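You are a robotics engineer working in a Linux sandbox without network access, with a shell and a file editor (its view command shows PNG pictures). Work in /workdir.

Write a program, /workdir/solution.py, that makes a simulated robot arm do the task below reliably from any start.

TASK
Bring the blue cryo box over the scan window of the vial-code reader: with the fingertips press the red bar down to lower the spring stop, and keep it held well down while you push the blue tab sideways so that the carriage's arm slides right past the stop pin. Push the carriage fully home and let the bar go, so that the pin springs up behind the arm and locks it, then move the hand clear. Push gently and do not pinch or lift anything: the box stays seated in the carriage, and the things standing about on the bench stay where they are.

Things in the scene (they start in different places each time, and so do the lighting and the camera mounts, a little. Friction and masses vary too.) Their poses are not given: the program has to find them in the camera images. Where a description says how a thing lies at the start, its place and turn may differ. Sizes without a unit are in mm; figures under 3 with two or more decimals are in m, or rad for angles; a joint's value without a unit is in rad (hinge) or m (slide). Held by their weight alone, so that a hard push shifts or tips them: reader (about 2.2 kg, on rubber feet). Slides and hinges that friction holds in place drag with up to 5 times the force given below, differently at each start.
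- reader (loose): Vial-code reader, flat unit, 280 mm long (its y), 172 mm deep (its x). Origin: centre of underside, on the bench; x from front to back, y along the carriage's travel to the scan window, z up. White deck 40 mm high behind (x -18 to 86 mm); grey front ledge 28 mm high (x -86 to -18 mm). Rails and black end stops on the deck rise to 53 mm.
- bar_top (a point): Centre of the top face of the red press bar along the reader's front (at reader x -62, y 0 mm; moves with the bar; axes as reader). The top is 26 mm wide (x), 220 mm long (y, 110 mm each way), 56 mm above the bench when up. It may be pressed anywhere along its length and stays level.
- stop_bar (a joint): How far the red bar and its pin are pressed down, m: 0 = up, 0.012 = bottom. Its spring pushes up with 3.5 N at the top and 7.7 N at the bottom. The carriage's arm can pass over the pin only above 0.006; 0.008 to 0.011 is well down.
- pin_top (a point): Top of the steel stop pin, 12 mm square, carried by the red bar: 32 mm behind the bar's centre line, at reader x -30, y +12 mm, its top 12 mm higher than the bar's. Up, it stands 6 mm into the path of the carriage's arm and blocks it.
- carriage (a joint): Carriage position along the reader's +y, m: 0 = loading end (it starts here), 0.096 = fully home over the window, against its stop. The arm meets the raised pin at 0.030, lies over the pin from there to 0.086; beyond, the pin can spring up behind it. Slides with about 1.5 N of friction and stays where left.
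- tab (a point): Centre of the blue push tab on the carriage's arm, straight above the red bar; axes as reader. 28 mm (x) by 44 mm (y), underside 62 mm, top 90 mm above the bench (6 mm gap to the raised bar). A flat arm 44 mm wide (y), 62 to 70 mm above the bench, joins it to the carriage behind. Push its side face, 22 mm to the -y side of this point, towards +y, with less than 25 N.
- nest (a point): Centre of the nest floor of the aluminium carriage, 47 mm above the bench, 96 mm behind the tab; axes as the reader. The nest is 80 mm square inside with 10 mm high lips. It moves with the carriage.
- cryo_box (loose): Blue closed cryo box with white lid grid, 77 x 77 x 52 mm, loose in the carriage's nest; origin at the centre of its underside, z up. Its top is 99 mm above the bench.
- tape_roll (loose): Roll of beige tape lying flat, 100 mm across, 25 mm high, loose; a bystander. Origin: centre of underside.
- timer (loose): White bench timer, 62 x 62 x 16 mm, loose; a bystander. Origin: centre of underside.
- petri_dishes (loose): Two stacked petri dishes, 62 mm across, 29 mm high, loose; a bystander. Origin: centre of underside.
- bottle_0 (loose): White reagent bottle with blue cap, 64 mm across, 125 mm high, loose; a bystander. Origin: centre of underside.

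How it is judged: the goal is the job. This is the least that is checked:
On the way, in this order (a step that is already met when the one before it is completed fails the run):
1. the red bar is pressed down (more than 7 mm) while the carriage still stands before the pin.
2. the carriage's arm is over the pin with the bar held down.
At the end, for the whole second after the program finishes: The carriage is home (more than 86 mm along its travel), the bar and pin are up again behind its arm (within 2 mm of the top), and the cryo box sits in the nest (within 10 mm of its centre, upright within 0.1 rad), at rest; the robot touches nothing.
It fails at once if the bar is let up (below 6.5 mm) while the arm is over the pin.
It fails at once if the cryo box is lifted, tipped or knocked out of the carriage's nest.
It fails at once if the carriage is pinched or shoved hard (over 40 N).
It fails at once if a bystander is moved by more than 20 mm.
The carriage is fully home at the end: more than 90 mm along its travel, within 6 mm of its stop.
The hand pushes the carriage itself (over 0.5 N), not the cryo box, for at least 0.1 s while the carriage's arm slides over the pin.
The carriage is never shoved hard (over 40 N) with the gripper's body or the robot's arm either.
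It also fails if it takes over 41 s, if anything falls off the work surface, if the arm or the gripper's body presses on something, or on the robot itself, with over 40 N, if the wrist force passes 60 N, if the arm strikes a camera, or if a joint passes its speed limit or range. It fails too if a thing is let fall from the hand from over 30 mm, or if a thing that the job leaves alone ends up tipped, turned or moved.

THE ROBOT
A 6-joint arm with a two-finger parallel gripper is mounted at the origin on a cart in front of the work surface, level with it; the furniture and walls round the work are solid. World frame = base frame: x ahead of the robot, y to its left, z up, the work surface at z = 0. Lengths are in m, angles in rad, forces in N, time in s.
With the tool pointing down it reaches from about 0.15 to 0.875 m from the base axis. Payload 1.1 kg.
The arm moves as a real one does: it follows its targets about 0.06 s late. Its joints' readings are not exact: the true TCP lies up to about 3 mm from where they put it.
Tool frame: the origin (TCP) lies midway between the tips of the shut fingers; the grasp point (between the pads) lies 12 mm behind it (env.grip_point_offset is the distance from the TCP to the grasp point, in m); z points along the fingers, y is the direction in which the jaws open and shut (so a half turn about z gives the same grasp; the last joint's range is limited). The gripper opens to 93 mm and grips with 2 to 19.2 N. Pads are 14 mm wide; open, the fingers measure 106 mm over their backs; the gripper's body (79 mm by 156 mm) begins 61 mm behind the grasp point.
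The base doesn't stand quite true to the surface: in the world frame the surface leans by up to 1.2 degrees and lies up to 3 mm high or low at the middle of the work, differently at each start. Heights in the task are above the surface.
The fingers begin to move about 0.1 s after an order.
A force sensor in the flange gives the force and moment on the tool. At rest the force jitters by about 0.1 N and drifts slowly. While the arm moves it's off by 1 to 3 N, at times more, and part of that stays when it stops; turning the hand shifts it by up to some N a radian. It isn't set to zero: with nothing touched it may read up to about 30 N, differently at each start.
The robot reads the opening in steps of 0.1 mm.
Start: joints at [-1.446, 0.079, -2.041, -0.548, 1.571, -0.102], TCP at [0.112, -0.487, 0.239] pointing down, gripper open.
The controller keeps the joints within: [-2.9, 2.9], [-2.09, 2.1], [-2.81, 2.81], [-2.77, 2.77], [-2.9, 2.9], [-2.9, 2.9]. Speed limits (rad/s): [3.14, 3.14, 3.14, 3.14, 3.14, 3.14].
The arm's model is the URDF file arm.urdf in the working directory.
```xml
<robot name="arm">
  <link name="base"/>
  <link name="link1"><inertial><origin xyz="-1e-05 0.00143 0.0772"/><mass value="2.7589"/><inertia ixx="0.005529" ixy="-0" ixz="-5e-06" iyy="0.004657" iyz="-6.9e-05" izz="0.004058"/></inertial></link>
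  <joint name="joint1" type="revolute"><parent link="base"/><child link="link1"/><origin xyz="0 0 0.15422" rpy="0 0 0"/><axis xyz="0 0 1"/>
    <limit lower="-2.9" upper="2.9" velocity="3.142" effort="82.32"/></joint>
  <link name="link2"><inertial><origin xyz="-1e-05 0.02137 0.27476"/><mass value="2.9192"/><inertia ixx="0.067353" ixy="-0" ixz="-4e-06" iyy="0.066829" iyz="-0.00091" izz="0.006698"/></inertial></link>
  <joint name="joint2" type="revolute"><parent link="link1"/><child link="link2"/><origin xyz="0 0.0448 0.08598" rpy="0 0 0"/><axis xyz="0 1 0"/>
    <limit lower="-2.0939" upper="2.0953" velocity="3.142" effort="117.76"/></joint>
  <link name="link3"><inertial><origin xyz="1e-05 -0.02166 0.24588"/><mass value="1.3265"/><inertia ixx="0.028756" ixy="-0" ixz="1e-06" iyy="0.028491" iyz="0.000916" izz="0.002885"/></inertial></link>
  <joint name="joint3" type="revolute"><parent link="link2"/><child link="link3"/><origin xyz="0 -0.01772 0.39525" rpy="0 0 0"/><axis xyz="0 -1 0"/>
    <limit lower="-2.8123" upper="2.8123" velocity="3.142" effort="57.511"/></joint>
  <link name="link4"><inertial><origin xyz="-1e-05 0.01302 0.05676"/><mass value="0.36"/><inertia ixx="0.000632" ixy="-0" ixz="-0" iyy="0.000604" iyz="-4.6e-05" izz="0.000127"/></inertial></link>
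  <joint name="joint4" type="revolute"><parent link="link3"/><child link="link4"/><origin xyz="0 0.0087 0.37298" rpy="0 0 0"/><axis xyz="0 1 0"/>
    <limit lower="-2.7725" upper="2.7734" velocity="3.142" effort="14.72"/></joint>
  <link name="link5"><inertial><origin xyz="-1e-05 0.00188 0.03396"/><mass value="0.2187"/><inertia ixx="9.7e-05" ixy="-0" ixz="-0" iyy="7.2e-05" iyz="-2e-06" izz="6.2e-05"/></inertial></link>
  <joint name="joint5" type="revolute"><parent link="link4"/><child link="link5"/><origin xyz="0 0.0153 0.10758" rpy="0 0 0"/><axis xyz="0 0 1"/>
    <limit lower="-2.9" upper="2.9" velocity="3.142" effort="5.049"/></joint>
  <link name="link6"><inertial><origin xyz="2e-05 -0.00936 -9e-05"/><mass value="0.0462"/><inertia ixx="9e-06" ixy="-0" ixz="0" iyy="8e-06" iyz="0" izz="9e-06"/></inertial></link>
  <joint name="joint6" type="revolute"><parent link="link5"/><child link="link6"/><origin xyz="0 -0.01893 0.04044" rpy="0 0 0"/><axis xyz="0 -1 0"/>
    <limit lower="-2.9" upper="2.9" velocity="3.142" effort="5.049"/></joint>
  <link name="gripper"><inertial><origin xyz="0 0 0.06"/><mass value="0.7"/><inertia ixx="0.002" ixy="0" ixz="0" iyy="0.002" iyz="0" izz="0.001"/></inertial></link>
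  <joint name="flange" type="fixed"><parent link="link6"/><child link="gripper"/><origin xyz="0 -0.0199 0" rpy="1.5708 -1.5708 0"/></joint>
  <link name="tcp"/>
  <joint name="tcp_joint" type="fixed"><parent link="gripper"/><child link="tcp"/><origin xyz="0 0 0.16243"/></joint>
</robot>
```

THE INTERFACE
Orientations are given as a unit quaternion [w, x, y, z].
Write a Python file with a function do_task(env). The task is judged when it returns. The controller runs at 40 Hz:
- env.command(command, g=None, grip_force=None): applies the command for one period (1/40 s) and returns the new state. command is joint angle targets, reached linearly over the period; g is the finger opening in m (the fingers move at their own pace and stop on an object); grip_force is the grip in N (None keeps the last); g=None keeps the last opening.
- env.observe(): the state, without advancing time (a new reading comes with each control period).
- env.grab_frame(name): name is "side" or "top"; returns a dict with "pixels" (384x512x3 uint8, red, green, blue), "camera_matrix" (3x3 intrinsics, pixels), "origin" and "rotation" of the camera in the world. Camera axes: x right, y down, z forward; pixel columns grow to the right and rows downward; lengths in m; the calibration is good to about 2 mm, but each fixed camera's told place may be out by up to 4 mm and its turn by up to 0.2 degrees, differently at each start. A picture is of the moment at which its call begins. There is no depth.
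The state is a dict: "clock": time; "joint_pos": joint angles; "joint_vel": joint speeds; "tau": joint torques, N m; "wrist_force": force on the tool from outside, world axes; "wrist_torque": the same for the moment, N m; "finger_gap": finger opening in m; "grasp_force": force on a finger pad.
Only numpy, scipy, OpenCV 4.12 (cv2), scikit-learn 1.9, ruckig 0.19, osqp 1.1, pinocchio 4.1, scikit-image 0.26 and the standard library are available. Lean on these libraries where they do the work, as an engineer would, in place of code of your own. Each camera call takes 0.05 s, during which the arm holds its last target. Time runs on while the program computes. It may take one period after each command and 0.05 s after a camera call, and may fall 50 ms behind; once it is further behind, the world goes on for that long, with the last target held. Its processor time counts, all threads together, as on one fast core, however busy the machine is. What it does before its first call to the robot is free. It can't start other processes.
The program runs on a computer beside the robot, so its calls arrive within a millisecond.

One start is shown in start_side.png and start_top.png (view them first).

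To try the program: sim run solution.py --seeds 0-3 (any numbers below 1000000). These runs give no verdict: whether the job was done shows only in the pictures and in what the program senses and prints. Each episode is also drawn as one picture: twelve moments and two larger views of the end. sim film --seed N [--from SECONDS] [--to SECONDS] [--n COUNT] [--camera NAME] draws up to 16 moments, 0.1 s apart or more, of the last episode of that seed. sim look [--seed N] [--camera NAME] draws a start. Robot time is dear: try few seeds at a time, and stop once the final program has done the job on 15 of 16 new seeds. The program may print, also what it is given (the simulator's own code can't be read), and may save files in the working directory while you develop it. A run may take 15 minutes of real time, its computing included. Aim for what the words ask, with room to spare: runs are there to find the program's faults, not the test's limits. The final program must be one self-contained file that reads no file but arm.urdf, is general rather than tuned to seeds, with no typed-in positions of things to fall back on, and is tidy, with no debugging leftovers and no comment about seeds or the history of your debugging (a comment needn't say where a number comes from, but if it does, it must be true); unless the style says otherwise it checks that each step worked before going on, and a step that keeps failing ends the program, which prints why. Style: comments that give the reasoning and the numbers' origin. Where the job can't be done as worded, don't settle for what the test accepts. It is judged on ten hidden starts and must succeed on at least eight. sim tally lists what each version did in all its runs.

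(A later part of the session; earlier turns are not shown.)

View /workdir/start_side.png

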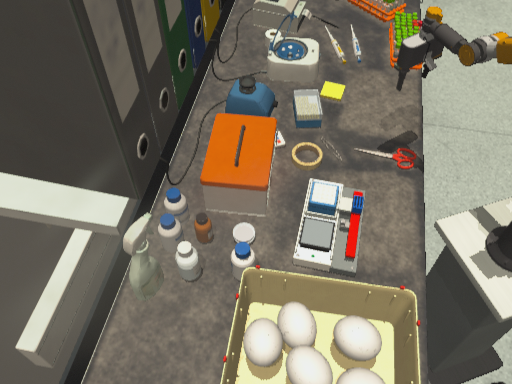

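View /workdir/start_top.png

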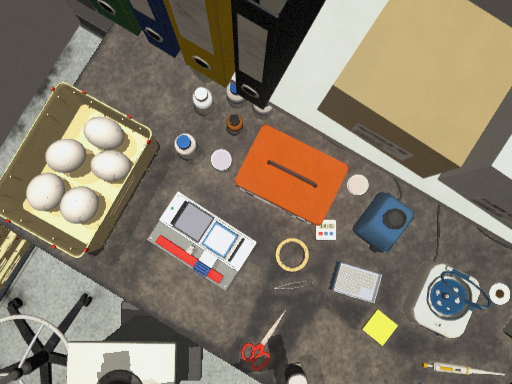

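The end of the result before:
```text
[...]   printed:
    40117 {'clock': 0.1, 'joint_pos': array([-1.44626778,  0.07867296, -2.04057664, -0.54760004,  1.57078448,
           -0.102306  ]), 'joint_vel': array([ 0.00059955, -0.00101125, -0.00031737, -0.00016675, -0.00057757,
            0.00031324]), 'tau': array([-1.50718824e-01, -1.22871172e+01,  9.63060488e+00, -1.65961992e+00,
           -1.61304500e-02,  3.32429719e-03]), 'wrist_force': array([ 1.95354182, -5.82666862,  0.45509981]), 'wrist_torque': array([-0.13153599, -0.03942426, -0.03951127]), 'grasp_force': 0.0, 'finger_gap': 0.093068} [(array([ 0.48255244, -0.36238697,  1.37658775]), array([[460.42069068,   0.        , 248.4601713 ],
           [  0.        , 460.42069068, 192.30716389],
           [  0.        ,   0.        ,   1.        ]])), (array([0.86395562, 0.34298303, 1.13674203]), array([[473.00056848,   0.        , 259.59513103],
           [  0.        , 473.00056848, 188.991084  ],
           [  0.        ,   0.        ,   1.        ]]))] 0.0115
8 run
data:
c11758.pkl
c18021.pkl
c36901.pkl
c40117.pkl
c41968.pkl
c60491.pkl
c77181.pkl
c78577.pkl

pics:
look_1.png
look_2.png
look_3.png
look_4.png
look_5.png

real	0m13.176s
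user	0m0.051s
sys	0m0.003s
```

```bash
cd /workdir; i=0; for k in 41968 77181 18021 36901 78577 11758 60491 40117; do mv data/c$k.pkl data/s$i.pkl; i=$((i+1)); done
cat > ortho.py <<'E'
import pickle,cv2,numpy as np
def ortho(f,z,x0,x1,y0,y1,res):
    X,Y=np.meshgrid(np.arange(x1,x0,-res),np.arange(y1,y0,-res),indexing='ij')
    P=np.stack([X,Y,X*0+z],-1)
    c=(P-f['origin'])@np.array(f['rotation']); u=c@f['camera_matrix'].T
    return cv2.remap(f['pixels'][...,::-1].copy(),(u[...,0]/u[...,2]).astype('f4'),(u[...,1]/u[...,2]).astype('f4'),cv2.INTER_LINEAR)
if __name__=='__main__':
    D=[pickle.load(open(f'data/s{i}.pkl','rb')) for i in range(8)]
    print(D[0]['top']['rotation'],D[0]['top'].keys())
    ims=[ortho(d['top'],0.056,-0.1,0.9,-0.6,0.4,0.0025) for d in D]
    cv2.imwrite('z.png',np.vstack([np.hstack(ims[:4]),np.hstack(ims[4:])]))
E
python ortho.py
```

```text
[-0.03672521  0.70759852 -0.70501708  0.03010818] dict_keys(['pixels', 'camera_matrix', 'origin', 'rotation'])
Traceback (most recent call last):
  File "/workdir/ortho.py", line 10, in <module>
    ims=[ortho(d['top'],0.056,-0.1,0.9,-0.6,0.4,0.0025) for d in D]
         ~~~~~^^^^^^^^^^^^^^^^^^^^^^^^^^^^^^^^^^^^^^^^^
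  File "/workdir/ortho.py", line 5, in ortho
    c=(P-f['origin'])@np.array(f['rotation']); u=c@f['camera_matrix'].T
      ~~~~~~~~~~~~~~~^~~~~~~~~~~~~~~~~~~~~~~~
ValueError: matmul: Input operand 1 has a mismatch in its core dimension 0, with gufunc signature (n?,k),(k,m?)->(n?,m?) (size 4 is different from 3)
```

```bash
cd /workdir; sed -i "s/np.array(f\['rotation'\])/Rotation.from_quat(f['rotation'],scalar_first=True).as_matrix()/; 1a from scipy.spatial.transform import Rotation" ortho.py; python ortho.py
```

View /workdir/z.png

```text
[-0.03672521  0.70759852 -0.70501708  0.03010818] dict_keys(['pixels', 'camera_matrix', 'origin', 'rotation'])
```

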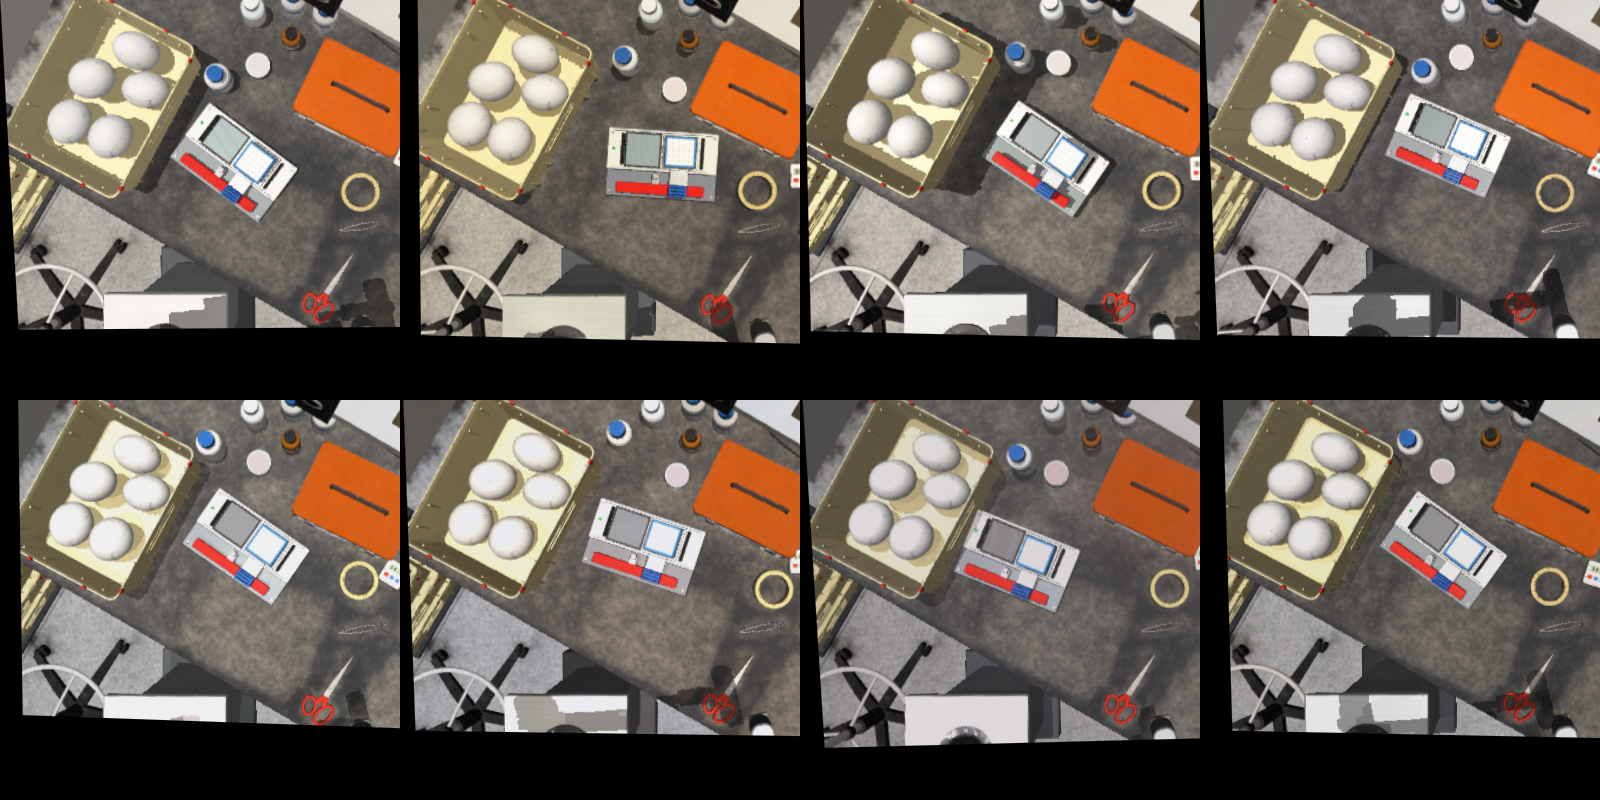

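```bash
cd /workdir; cat > vis.py <<'E'
import itertools

import cv2
import numpy as np
import pinocchio as pin
from scipy.optimize import least_squares
from scipy.spatial.transform import Rotation

# ---- The reader in its own frame (m), from the task sheet ----
BAR_X, BAR_TOP = -0.062, 0.056
BAR_WIDTH, BAR_LENGTH = 0.026, 0.220
BAR_STROKE = 0.012
TAB_SIZE = (0.028, 0.044, 0.028)
TAB_Z = 0.076
# The arm's leading edge (tab + 22 mm) meets the pin's near face (y = 6 mm) after 30 mm.
TAB_START_Y = 0.006 - 0.030 - 0.022
TAB_FACE_Y = TAB_START_Y - TAB_SIZE[1] / 2
TRAVEL = 0.096


class StepFailed(Exception):
    """A step did not work; the message says why."""


def turn_z(angle):
    return Rotation.from_euler("z", angle).as_matrix()


class Reader:
    """Where the reader stands, as the place of the bar's centre and the reader's turn."""

    def __init__(self, x, y, yaw):
        self.centre, self.yaw, self.axes = np.array([x, y, 0.0]), yaw, turn_z(yaw)

    def to_world(self, points):
        return self.centre + np.asarray(points) @ self.axes.T

    def on_bar(self, y, z):
        """World point above the bar's centre line."""
        return self.to_world([0.0, y, z])

    def along(self, point):
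        return (point - self.centre) @ self.axes[:, 1]


class View:
    """One picture with its calibration and the share of red and of blue in each pixel."""

    def __init__(self, frame):
        self.K = np.asarray(frame["camera_matrix"])
        self.origin = np.asarray(frame["origin"])
        self.R = Rotation.from_quat(frame["rotation"], scalar_first=True).as_matrix()
        r, g, b = frame["pixels"].astype(float).transpose(2, 0, 1)
        # Ratios, so that shade matters little. Orange has much more green than blue; red hasn't.
        self.red = np.clip(((r - np.maximum(g, b) - 1.5 * abs(g - b)) / (r + 20) - 0.1) / 0.45, 0, 1)
        self.blue = np.clip(((b - r) / (b + 20) - 0.1) / 0.4, 0, 1)

    def project(self, points):
        h = (points - self.origin) @ self.R @ self.K.T
        return h[..., :2] / h[..., 2:]

    def on_plane(self, pixels, z):
        rays = np.c_[pixels, np.ones(len(pixels))] @ np.linalg.inv(self.K).T @ self.R.T
        return self.origin + rays * (z - self.origin[2]) / rays[:, 2:]

    def cover(self, pixels, reader, centre, size):
        """How much of each pixel a box on the reader covers, with edges 1.5 pixels soft."""
        corners = centre + np.array(list(itertools.product((-0.5, 0.5), repeat=3))) * size
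        outline = self.project(reader.to_world(corners))
        outline = outline[cv2.convexHull(outline.astype(np.float32), returnPoints=False)[:, 0]]
        edges = np.roll(outline, -1, axis=0) - outline
        inward = np.c_[-edges[:, 1], edges[:, 0]] / np.linalg.norm(edges, axis=1)[:, None]
        depth = (pixels @ inward.T - (outline * inward).sum(axis=1)).min(axis=1)
        return np.clip(0.5 + depth / 1.5, 0, 1)

    def fit(self, guess, free, y_max=0.125):
        """Fit the outlines of bar and tab to the picture, up to y_max along the bar.

        guess is [x, y, yaw, carriage] and free lists the entries to adjust. Returns the fitted
        values and the share of the model's area that the picture contradicts.
        """
        rows, cols = np.indices(self.red.shape)
        pixels = np.c_[cols.ravel(), rows.ravel()]
        near = self.cover(pixels, Reader(*guess[:3]), (0, (y_max - 0.125) / 2, 0.070),
                          (0.050, y_max + 0.125, 0.040)) > 0
        pixels = pixels[near]
        seen = np.r_[self.red.ravel()[near], self.blue.ravel()[near]]
        values = np.array(guess, float)

        def drawn(adjusted):
            values[free] = adjusted
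            reader = Reader(*values[:3])
            bar = self.cover(pixels, reader, (0, 0, BAR_TOP - 0.004), (BAR_WIDTH, BAR_LENGTH, 0.008))
            tab = self.cover(pixels, reader, (0, TAB_START_Y + values[3], TAB_Z), TAB_SIZE)
            return np.r_[bar * (1 - tab), tab]

        best = least_squares(lambda v: drawn(v) - seen, values[free], max_nfev=30,
                             x_scale=np.array([0.003, 0.003, 0.03, 0.003])[free])
        area = drawn(best.x).sum()
        return values, (best.fun ** 2).sum() / max(area, 1.0)


def find_bar(top):
    count, labels = cv2.connectedComponents((top.red > 0.5).astype(np.uint8))
    fits = []
    for label in range(1, count):
        spots = top.on_plane(np.argwhere(labels == label)[:, ::-1], BAR_TOP)[:, :2]
        if len(spots) < 50:
            continue
        variances, directions = np.linalg.eigh(np.cov(spots.T))
        width, length = np.sqrt(12 * variances)
        if not (0.015 < width < 0.040 and 0.080 < length < 0.180):
            continue
        for ahead in (directions[:, 1], -directions[:, 1]):
            centre = spots.mean(axis=0) - ahead * (length / 2 + TAB_START_Y + TAB_SIZE[1] / 2)
            fits.append(top.fit([*centre, np.arctan2(-ahead[0], ahead[1]), 0.0], [0, 1, 2]))
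    return sorted(fits,key=lambda f:f[1])
E
cat > t.py <<'E'
from vis import *
import pickle,time
np.set_printoptions(precision=4,suppress=True)
T=[]
for i in range(8):
    d=pickle.load(open(f'data/s{i}.pkl','rb'));t=time.process_time()
    top,side=View(d['top']),View(d['side'])
    F=find_bar(top);v,e=F[0]
    v4,e4=top.fit(v,[0,1,2,3]); s,es=side.fit(v,[0,1],0.04); s3,_=side.fit(s,[0,1,2])
    print(v,round(e,3),[round(f[1],2) for f in F[1:]],'car',round(v4[3]*1e3,1),'side',(s-v)[:2]*1e3,round(es,3),np.degrees(s3[2]-v[2]).round(2),round(time.process_time()-t,2))
    row=[]
    for V,p,n in((top,v,'top'),(side,s,'side')):
        u=V.project(Reader(*p[:3]).on_bar(0,.056)).astype(int)
        sl=np.s_[u[1]-48:u[1]+48,u[0]-48:u[0]+48]
        row+=[d[n]['pixels'][sl][...,::-1],(np.dstack([V.blue,V.blue*.5,V.red])[sl]*255).astype('u1')]
    T.append(np.vstack(row))
cv2.imwrite('z.png',cv2.resize(np.hstack(T),None,fx=2.3,fy=2.3,interpolation=0))
E
python t.py; python -c "import matplotlib"
```

View /workdir/z.png

```text
[ 0.444  -0.1433 -0.644   0.    ] 0.032 [np.float64(0.47)] car -0.4 side [-5.6561  1.0342] 0.05 0.21 1.29
[ 0.4274 -0.2475 -0.0691  0.    ] 0.025 [np.float64(0.47)] car 0.1 side [ 0.8043 -8.3791] 0.09 -0.49 1.21
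[ 0.4517 -0.1755 -0.5947  0.    ] 0.031 [np.float64(0.48)] car -0.5 side [4.3144 4.9952] 0.06 0.08 1.11
[ 0.4801 -0.191  -0.4099  0.    ] 0.042 [np.float64(0.47)] car 0.1 side [1.0053 4.8418] 0.082 -0.46 1.08
[ 0.4843 -0.1748 -0.6058  0.    ] 0.029 [np.float64(0.49)] car 0.8 side [ 3.1798 -4.6355] 0.066 0.37 1.1
[ 0.4757 -0.1851 -0.3182  0.    ] 0.031 [np.float64(0.48)] car 0.2 side [-1.1594 -2.3773] 0.086 0.04 1.11
[ 0.4409 -0.1132 -0.3848  0.    ] 0.038 [np.float64(0.5)] car 0.4 side [-0.4722  2.332 ] 0.074 -0.46 1.21
[ 0.4745 -0.1685 -0.6244  0.    ] 0.036 [np.float64(0.47)] car -0.6 side [-2.0814 -0.8203] 0.093 -0.07 1.01
Traceback (most recent call last):
  File "<string>", line 1, in <module>
    import matplotlib
ModuleNotFoundError: No module named 'matplotlib'
```

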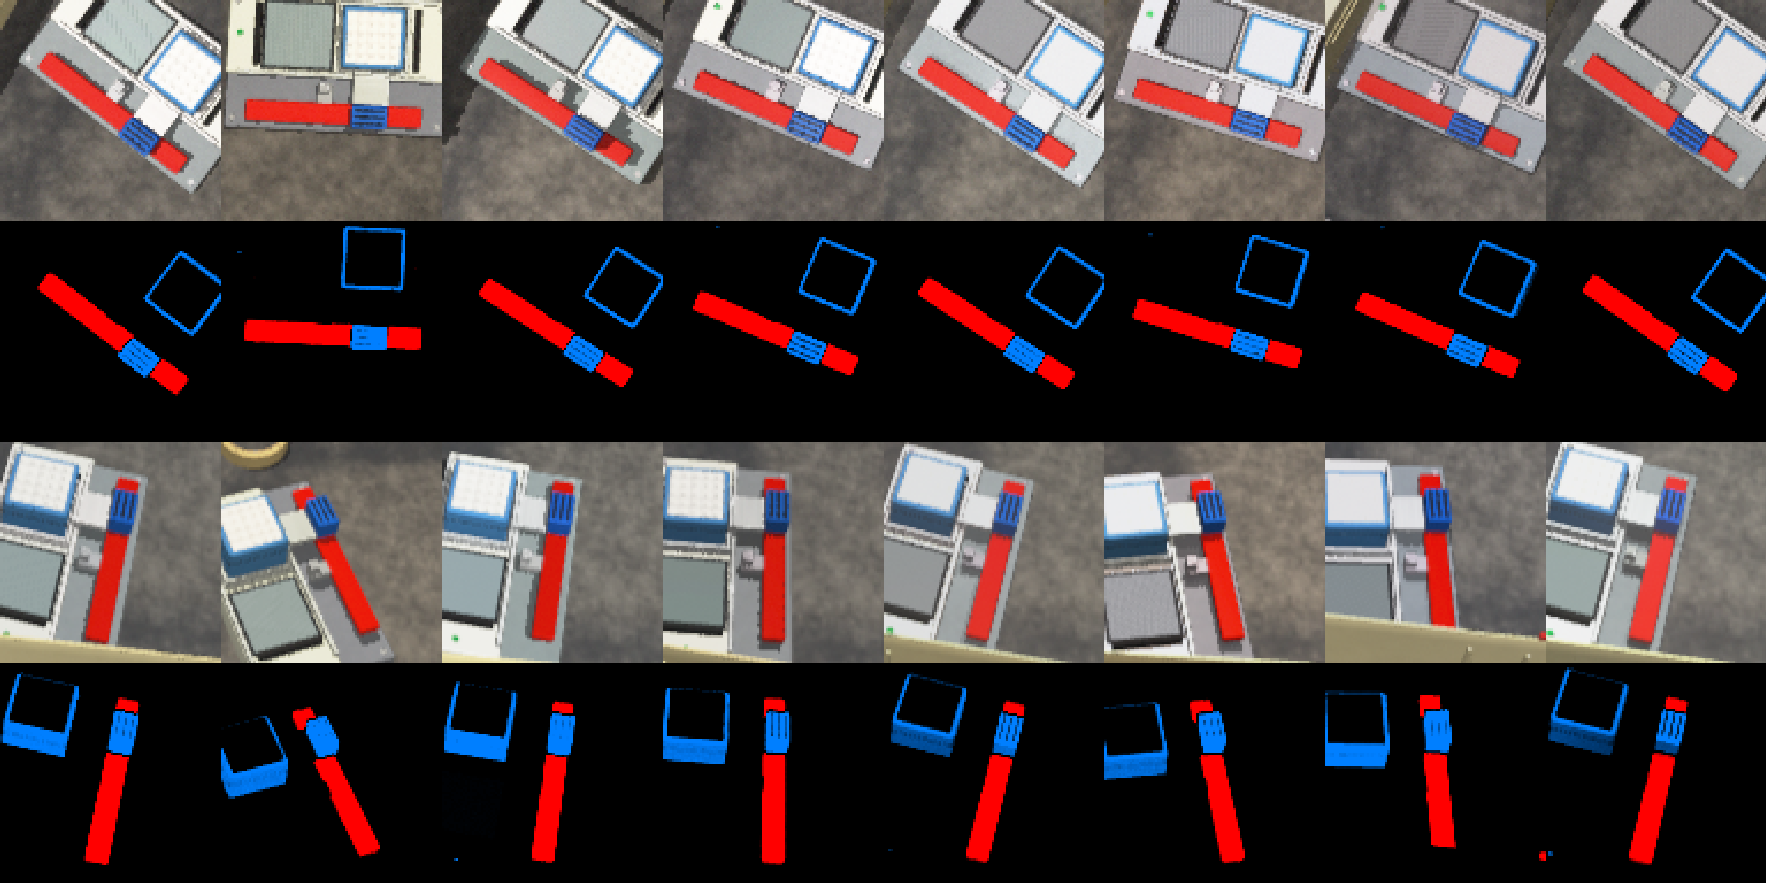

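```bash
cd /workdir; cat > arm.py <<'E'

PERIOD = 1 / 40

class Arm:
    def __init__(self, env):
        self.env = env
        self.model = pin.buildModelFromUrdf("arm.urdf")
        self.data = self.model.createData()
        self.frame = self.model.getFrameId("tcp")
        self.state = env.observe()
        self.q = np.array(self.state["joint_pos"])
        self.target, self.R = self.fk(self.q)
        self.log=[]

    def fk(self, q):
        pin.framesForwardKinematics(self.model, self.data, q)
        pose = self.data.oMf[self.frame]
        return pose.translation.copy(), pose.rotation.copy()

    def step(self, point, R=None):
        R = self.R if R is None else R
        q = self.q.copy()
        for _ in range(20):
            p_now, R_now = self.fk(q)
            error = np.r_[point - p_now, pin.log3(R @ R_now.T)]
            if np.linalg.norm(error) < 1e-6:
                break
            J = pin.computeFrameJacobian(self.model, self.data, q, self.frame, pin.LOCAL_WORLD_ALIGNED)
            q += np.linalg.solve(J.T @ J + 1e-6 * np.eye(6), J.T @ error)
        self.q, self.target, self.R = q, np.array(point), R
        self.state = self.env.command(q, g=0.0, grip_force=19)
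        self.log.append(np.r_[self.state['clock'],point,self.fk(self.state['joint_pos'])[0],self.state['wrist_force'],self.state['wrist_torque'],self.state['finger_gap']])

    def move(self, point, R=None, speed=0.25):
        start, R0 = self.target, self.R
        turn = pin.log3((R0 if R is None else R) @ R0.T)
        n = int(np.ceil(max(1.875 * np.linalg.norm(point - start) / speed, 1.875 * np.linalg.norm(turn) / 1.2, 0.3) / PERIOD))
        for t in np.arange(1, n + 1) / n:
            s = t ** 3 * (10 - 15 * t + 6 * t * t)
            self.step(start + s * (point - start), pin.exp3(s * turn) @ R0)
    def rest(self,T):
        F=[]
        for _ in range(int(T*40)):
            self.step(self.target);F.append(self.state['wrist_force'])
        return np.mean(F[-5:],0)
E
cat vis.py arm.py > e1.py; cat >> e1.py <<'E'
def do_task(env):
    import pickle
    a=Arm(env)
    top,side=View(env.grab_frame('top')),View(env.grab_frame('side'))
    v=find_bar(top)[0][0]; s=side.fit(v,[0,1],.04)[0]; r=Reader(*((v+s)/2)[:3])
    Rs=[r.axes@turn_z(k)@np.diag([1,-1,-1]) for k in (np.pi/2,-np.pi/2)]
    R=min(Rs,key=lambda R:np.linalg.norm(pin.log3(R@a.R.T))); print(a.R,R)
    fr=[]
    a.move(r.on_bar(.06,.24),R); a.move(r.on_bar(.06,.45));a.rest(.2); fr.append((env.grab_frame('side'),a.target))
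    a.move(a.target,turn_z(np.pi/2)@R);a.rest(.2); fr.append((env.grab_frame('side'),a.target))
    a.move(r.on_bar(.03,.24),R)
    a.move(r.on_bar(.03,.068)); f0=a.rest(.5); fr.append((env.grab_frame('side'),a.target));fr.append((env.grab_frame('top'),a.target))
    print(a.q)
    while a.state['wrist_force'][2]-f0[2]<13 and a.target[2]>.035: a.step(a.target-[0,0,.008/40])
    a.rest(.3);a.move(a.target+[0,0,.003]);a.rest(.4)
    for i in range(60): a.step(a.target-r.axes[:,1]*.015/40)
    a.rest(.4)
    for i in range(60): a.step(a.target+r.axes[:,1]*.02/40)
    a.rest(.4)
    for i in range(80): a.step(a.target+[0,0,.008/40])
    a.rest(.4)
    pickle.dump((np.array(a.log),r.centre,r.axes,f0,fr),open('/workdir/data/e1.pkl','wb'))
E
sim run e1.py --seeds 0
cat > t2.py <<'E'
from vis import *
import pickle
np.set_printoptions(precision=2,suppress=True,linewidth=160,threshold=100000)
L,c,A,f0,fr=pickle.load(open('data/e1.pkl','rb'))
L=L[L[:,3]<.069]
print(np.c_[L[:,0],(L[:,1:4]-c)@A*1e3,(L[:,4:7]-c)@A*1e3,(L[:,7:10]-f0)@A,L[:,-1]*1e3][::3])
T=[]
for f,p in fr:
    u=View(f).project(p).astype(int); im=cv2.copyMakeBorder(f['pixels'],100,100,100,100,0)
    T.append(im[u[1]:u[1]+140,u[0]+50:u[0]+150,::-1])
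cv2.imwrite('z.png',cv2.resize(np.hstack(T),None,fx=4.5,fy=4.5,interpolation=cv2.INTER_CUBIC))
E
python t2.py
```

View /workdir/z.png

```text
seed 0: ran (23.91 s, 0.08 s of it while the program computed)
  peaks (forces smoothed over 0.04 s; joint_speed as a share of its limit): {'wrist_N': 18.1, 'joint_speed': 0.39}
  printed:
    [[ 2.24883931e-01 -9.74385523e-01 -2.63680821e-04]
     [-9.74383156e-01 -2.24883969e-01  2.16022879e-03]
     [-2.16419325e-03 -2.28874593e-04 -9.99997632e-01]] [[-0.60036269 -0.79972786  0.        ]
     [-0.79972786  0.60036269  0.        ]
     [ 0.          0.         -1.        ]]
    [-0.36109951  0.40824633 -2.27032118 -1.10776765  1.57079735  1.85364769]
seed 0 drawn, picture: /workdir/pics/film_9_0.png
1 run
[[12.46  0.   30.   68.7  -0.77 29.8  69.09 -0.79 -0.5  -0.56  0.42]
 [12.53  0.   30.   68.01 -0.43 29.89 67.57 -0.26  0.19 -0.19  0.42]
 [12.61  0.   30.   68.   -0.16 29.97 67.63  0.02 -0.16  0.03  0.42]
 [12.68  0.   30.   68.   -0.15 29.98 67.64 -0.07 -0.05 -0.22  0.42]
 [12.76  0.   30.   68.   -0.14 29.96 67.65 -0.   -0.1   0.12  0.42]
 [12.83  0.   30.   68.   -0.16 29.96 67.64 -0.05 -0.02  0.05  0.42]
 [12.91  0.   30.   68.   -0.16 29.96 67.63 -0.   -0.13 -0.1   0.42]
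 [12.98  0.   30.   68.   -0.16 29.97 67.63 -0.18 -0.02  0.1   0.42]
 [13.06  0.   30.   68.   -0.16 29.96 67.64  0.   -0.06 -0.22  0.42]
 [13.23  0.   30.   67.4  -0.05 30.   67.8  -0.24 -0.03 -0.22  0.42]
 [13.31  0.   30.   66.8   0.34 30.1  68.09 -0.13 -0.53 -0.22  0.42]
 [13.38  0.   30.   66.2   0.53 30.18 67.89 -0.37 -0.55 -0.24  0.42]
 [13.46  0.   30.   65.6   0.58 30.13 67.15 -1.   -0.59 -0.    0.42]
 [13.53  0.   30.   65.    0.47 30.03 66.21 -1.05 -0.23 -0.26  0.42]
 [13.61  0.   30.   64.4   0.27 29.96 65.29 -0.42 -0.45 -0.03  0.42]
 [13.68  0.   30.   63.8   0.19 29.93 64.51 -0.17 -0.51 -0.12  0.42]
 [13.76  0.   30.   63.2   0.13 29.92 63.78 -0.05 -0.53 -0.34  0.42]
 [13.83  0.   30.   62.6   0.14 29.92 63.16 -1.56 -1.23  2.41  0.42]
 [13.91  0.   30.   62.    0.16 29.94 62.71 -2.31 -1.04  3.46  0.42]
 [13.98  0.   30.   61.4   0.16 29.93 62.12 -2.62 -1.2   3.81  0.42]
 [14.06  0.   30.   60.8   0.17 29.94 61.5  -2.86 -0.85  3.66  0.42]
 [14.13  0.   30.   60.2   0.18 29.98 60.88 -2.66 -0.98  3.71  0.42]
 [14.21  0.   30.   59.6   0.15 29.95 60.21 -2.56 -1.08  4.28  0.42]
 [14.28  0.   30.   59.    0.15 29.97 59.59 -2.9  -1.22  4.24  0.42]
 [14.36  0.   30.   58.4   0.16 29.97 58.98 -2.79 -1.3   4.3   0.42]
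 [14.43  0.   30.   57.8   0.15 29.97 58.36 -2.41 -1.48  4.2   0.42]
 [14.51  0.   30.   57.2   0.16 29.98 57.79 -2.79 -1.07  5.28  0.42]
 [14.58  0.   30.   56.6   0.16 29.98 57.17 -2.8  -1.05  4.66  0.42]
 [14.66  0.   30.   56.    0.15 29.99 56.57 -3.02 -1.41  4.91  0.42]
 [14.73  0.   30.   55.4   0.13 30.   55.97 -3.03 -1.2   5.28  0.42]
 [14.81  0.   30.   54.8   0.15 29.99 55.4  -3.01 -0.86  5.69  0.42]
 [14.88  0.   30.   54.2   0.14 30.01 54.79 -3.12 -1.44  5.51  0.42]
 [14.96  0.   30.   53.6   0.15 30.01 54.21 -3.52 -1.06  6.    0.42]
 [15.03  0.   30.   53.    0.16 30.03 53.65 -3.38 -1.31  6.22  0.42]
 [15.11  0.   30.   52.4   0.14 30.02 53.05 -3.74 -1.17  6.46  0.42]
 [15.18  0.   30.   51.8   0.15 30.02 52.47 -4.14 -1.37  6.81  0.42]
 [15.26  0.   30.   51.2   0.14 30.04 51.88 -4.03 -1.62  6.99  0.42]
 [15.33  0.   30.   50.6   0.16 30.02 51.32 -4.09 -1.37  7.08  0.42]
 [15.41  0.   30.   50.    0.27 30.06 50.94 -7.72 -2.88 13.78  0.42]
 [15.48  0.   30.   50.    0.25 30.08 50.85 -9.42 -3.22 15.71  0.42]
 [15.56  0.   30.   50.    0.26 30.09 50.87 -9.07 -3.43 15.67  0.42]
 [15.63  0.   30.   50.    0.25 30.09 50.85 -9.02 -3.06 15.42  0.42]
 [15.71  0.   30.   50.    0.25 30.07 50.86 -9.14 -2.98 15.63  0.42]
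 [15.78  0.   30.   50.31  0.25 30.07 50.86 -8.92 -3.05 15.53  0.42]
 [15.86  0.   30.   51.5   0.23 30.07 50.9  -7.5  -2.62 13.69  0.42]
 [15.93  0.   30.   52.69  0.06 30.01 51.38 -1.09  0.01  6.29  0.42]
 [16.01  0.   30.   53.    0.07 30.   52.2  -1.44 -0.29  6.3   0.42]
 [16.08  0.   30.   53.    0.09 30.01 52.42 -0.99 -0.53  5.96  0.42]
 [16.16  0.   30.   53.    0.07 30.01 52.4  -1.22 -0.11  5.93  0.42]
 [16.23  0.   30.   53.    0.08 30.01 52.41 -1.19 -0.16  5.99  0.42]
 [16.31  0.   30.   53.    0.08 30.01 52.41 -1.01 -0.58  6.07  0.42]
 [16.38  0.   30.   53.    0.04 30.01 52.38 -1.19 -0.33  6.17  0.42]
 [16.46  0.   29.25 53.    0.06 30.01 52.4  -1.01 -0.35  6.14  0.42]
 [16.53  0.   28.13 53.    0.11 29.95 52.42 -2.58  1.39  6.04  0.42]
 [16.61  0.   27.   53.    0.1  29.88 52.55 -2.2   4.43  5.59  0.42]
 [16.68  0.   25.88 53.    0.16 29.6  52.77 -2.62  5.58  5.56  0.42]
 [16.76  0.   24.75 53.    0.37 28.73 52.95 -2.11  5.92  5.49  0.42]
 [16.83  0.   23.63 53.    0.55 27.68 53.09 -1.32  5.81  5.4   0.42]
 [16.91  0.   22.5  53.    0.68 26.57 53.17 -0.3   5.64  5.64  0.42]
 [16.98  0.   21.38 53.    0.78 25.46 53.23 -0.26  5.73  5.84  0.42]
 [17.06  0.   20.25 53.    0.84 24.34 53.24 -0.37  5.76  6.12  0.42]
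 [17.13  0.   19.13 53.    0.9  23.19 53.28 -0.55  5.69  6.31  0.42]
 [17.21  0.   18.   53.    0.93 22.07 53.29 -0.39  5.78  5.4   0.42]
 [17.28  0.   16.88 53.    0.98 20.92 53.33 -0.39  5.8   5.63  0.42]
 [17.36  0.   15.75 53.    0.98 19.79 53.32 -0.24  5.08  5.42  0.42]
 [17.43  0.   14.63 53.    1.01 18.67 53.32 -0.05  5.14  5.23  0.42]
 [17.51  0.   13.5  53.    1.   17.54 53.32  0.22  4.69  5.02  0.42]
 [17.58  0.   12.38 53.    1.02 16.39 53.32 -0.43  5.15  4.91  0.42]
 [17.66  0.   11.25 53.    1.04 15.28 53.34 -0.73  5.05  4.95  0.42]
 [17.73  0.   10.13 53.    1.02 14.16 53.31 -0.89  5.52  4.99  0.42]
 [17.81  0.    9.   53.    1.02 13.03 53.3  -0.8   5.62  5.35  0.42]
 [17.88  0.    7.88 53.    1.04 11.88 53.31 -0.71  5.8   5.22  0.42]
 [17.96  0.    7.5  53.    1.01 10.82 53.29 -0.4   5.67  5.67  0.42]
 [18.03  0.    7.5  53.    1.04 10.6  53.31 -0.11  5.9   5.96  0.42]
 [18.11  0.    7.5  53.    1.03 10.59 53.3  -0.22  5.97  5.79  0.42]
 [18.18  0.    7.5  53.    1.05 10.61 53.32 -0.06  5.9   5.77  0.42]
 [18.26  0.    7.5  53.    1.04 10.61 53.32 -0.12  5.89  5.99  0.42]
 [18.33  0.    8.   53.    1.03 10.59 53.32  0.    5.84  5.75  0.42]
 [18.41  0.    9.5  53.    1.03 10.65 53.33  0.55  4.46  5.89  0.42]
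 [18.48  0.   11.   53.    1.02 10.72 53.37  0.59  1.16  5.72  0.42]
 [18.56  0.   12.5  53.    1.02 10.82 53.37  0.14 -2.36  6.11  0.42]
 [18.63  0.   14.   53.    1.02 10.93 53.38  0.17 -5.3   5.2   0.42]
 [18.71  0.   15.5  53.    1.02 11.51 53.35 -0.35 -6.67  6.11  0.42]
 [18.78  0.   17.   53.    1.02 12.78 53.3  -0.53 -6.69  6.05  0.42]
 [18.86  0.   18.5  53.    1.03 14.24 53.3  -0.34 -6.76  5.87  0.42]
 [18.93  0.   20.   53.    1.05 15.73 53.29  0.27 -6.94  5.57  0.42]
 [19.01  0.   21.5  53.    1.05 17.19 53.27 -0.05 -7.59  5.42  0.42]
 [19.08  0.   23.   53.    1.06 18.71 53.29 -0.02 -7.35  5.7   0.42]
 [19.16  0.   24.5  53.    1.06 20.2  53.28 -0.33 -7.29  6.01  0.42]
 [19.23  0.   26.   53.    1.08 21.66 53.27 -0.86 -6.8   6.22  0.42]
 [19.31  0.   27.5  53.    1.08 23.19 53.28 -0.6  -7.46  5.52  0.42]
 [19.38  0.   29.   53.    1.08 24.71 53.27 -0.66 -7.55  5.45  0.42]
 [19.46  0.   30.5  53.    1.08 26.2  53.25 -0.44 -7.26  5.9   0.42]
 [19.53  0.   32.   53.    1.11 27.68 53.28 -0.19 -7.03  5.96  0.42]
 [19.61  0.   33.5  53.    1.07 29.19 53.24 -0.24 -6.33  5.8   0.42]
 [19.68  0.   35.   53.    1.11 30.71 53.28 -0.56 -6.95  6.25  0.42]
 [19.76  0.   36.5  53.    1.12 32.19 53.26 -0.31 -7.14  6.02  0.42]
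 [19.83  0.   37.5  53.    1.11 33.67 53.24 -0.36 -7.26  5.83  0.42]
 [19.91  0.   37.5  53.    1.12 34.37 53.26 -0.24 -7.43  5.96  0.42]
 [19.98  0.   37.5  53.    1.1  34.37 53.22 -0.31 -7.59  5.94  0.42]
 [20.06  0.   37.5  53.    1.11 34.39 53.25  0.06 -7.37  6.15  0.42]
 [20.13  0.   37.5  53.    1.11 34.37 53.26 -0.37 -7.41  6.14  0.42]
 [20.21  0.   37.5  53.    1.13 34.39 53.27 -0.28 -7.24  5.9   0.42]
 [20.28  0.   37.5  53.6   1.09 34.37 53.22  0.3  -7.5   6.14  0.42]
 [20.36  0.   37.5  54.2   1.08 34.38 53.2   0.76 -6.63  5.55  0.42]
 [20.43  0.   37.5  54.8   1.08 34.39 53.53  1.54 -6.59  5.39  0.42]
 [20.51  0.   37.5  55.4   1.04 34.4  54.05  1.49 -6.11  4.93  0.42]
 [20.58  0.   37.5  56.    1.07 34.42 54.66  1.43 -5.54  4.98  0.42]
 [20.66  0.   37.5  56.6   1.04 34.41 55.22  1.74 -5.6   4.26  0.42]
 [20.73  0.   37.5  57.2   1.06 34.43 55.81  1.3  -5.1   4.36  0.42]
 [20.81  0.   37.5  57.8   1.02 34.5  56.38  1.17 -5.33  4.27  0.42]
 [20.88  0.   37.5  58.4   0.78 35.03 56.99  1.49 -5.    4.07  0.42]
 [20.96  0.   37.5  59.    0.49 35.74 57.78  1.53 -4.45  3.74  0.42]
 [21.03  0.   37.5  59.6   0.23 36.39 58.57  1.13 -4.2   3.4   0.42]
 [21.11  0.   37.5  60.2   0.   36.83 59.29  1.41 -4.12  3.53  0.42]
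 [21.18  0.   37.5  60.8  -0.13 37.18 60.    0.81 -3.82  3.26  0.42]
 [21.26  0.   37.5  61.4  -0.21 37.41 60.66  1.19 -3.55  3.12  0.42]
 [21.33  0.   37.5  62.   -0.28 37.5  61.28  0.93 -3.22  2.84  0.42]
 [21.41  0.   37.5  62.6  -0.28 37.57 61.92  0.31 -3.    2.99  0.42]
 [21.48  0.   37.5  63.2  -0.33 37.64 62.52  0.42 -2.78  2.2   0.42]
 [21.56  0.   37.5  63.8  -0.33 37.68 63.13  0.5  -2.54  1.59  0.42]
 [21.63  0.   37.5  64.4  -0.92 38.24 63.4  -0.29 -0.42 -1.17  0.42]
 [21.71  0.   37.5  65.   -1.06 38.35 63.85 -0.42 -0.39 -1.14  0.42]
 [21.78  0.   37.5  65.6  -1.   38.2  64.5  -0.22  0.17 -0.71  0.42]
 [21.86  0.   37.5  66.2  -0.99 38.08 65.16 -0.   -0.43 -0.54  0.42]
 [21.93  0.   37.5  66.8  -0.82 38.03 65.91 -0.3  -0.29  0.07  0.42]
 [22.01  0.   37.5  67.4  -0.57 38.03 66.72 -0.68 -0.23 -0.41  0.42]
 [22.08  0.   37.5  68.   -0.45 38.03 67.41 -0.42 -0.44 -0.26  0.42]
 [22.16  0.   37.5  68.6  -0.36 38.01 68.09 -0.68 -0.49 -0.76  0.42]]
```

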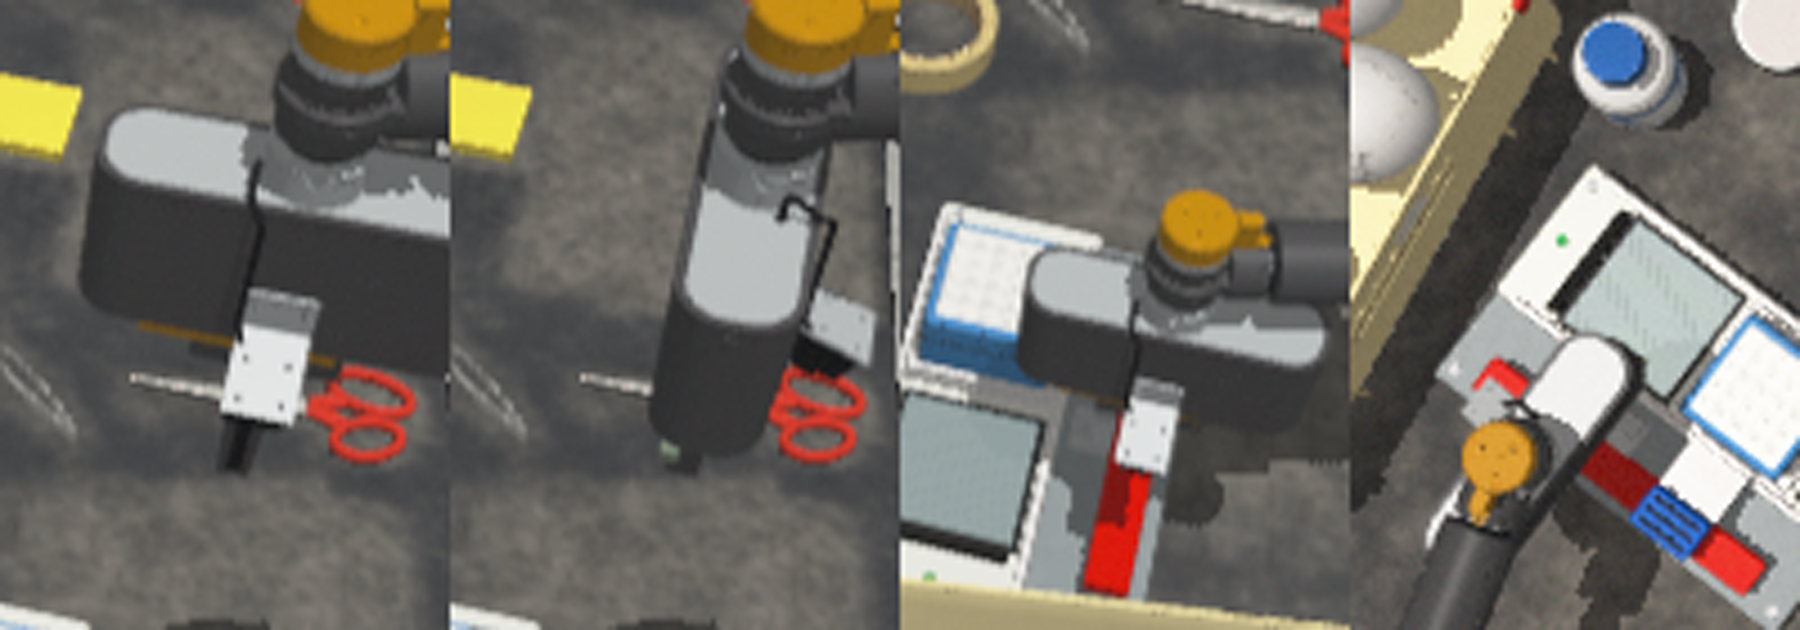

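View /workdir/pics/film_9_0.png

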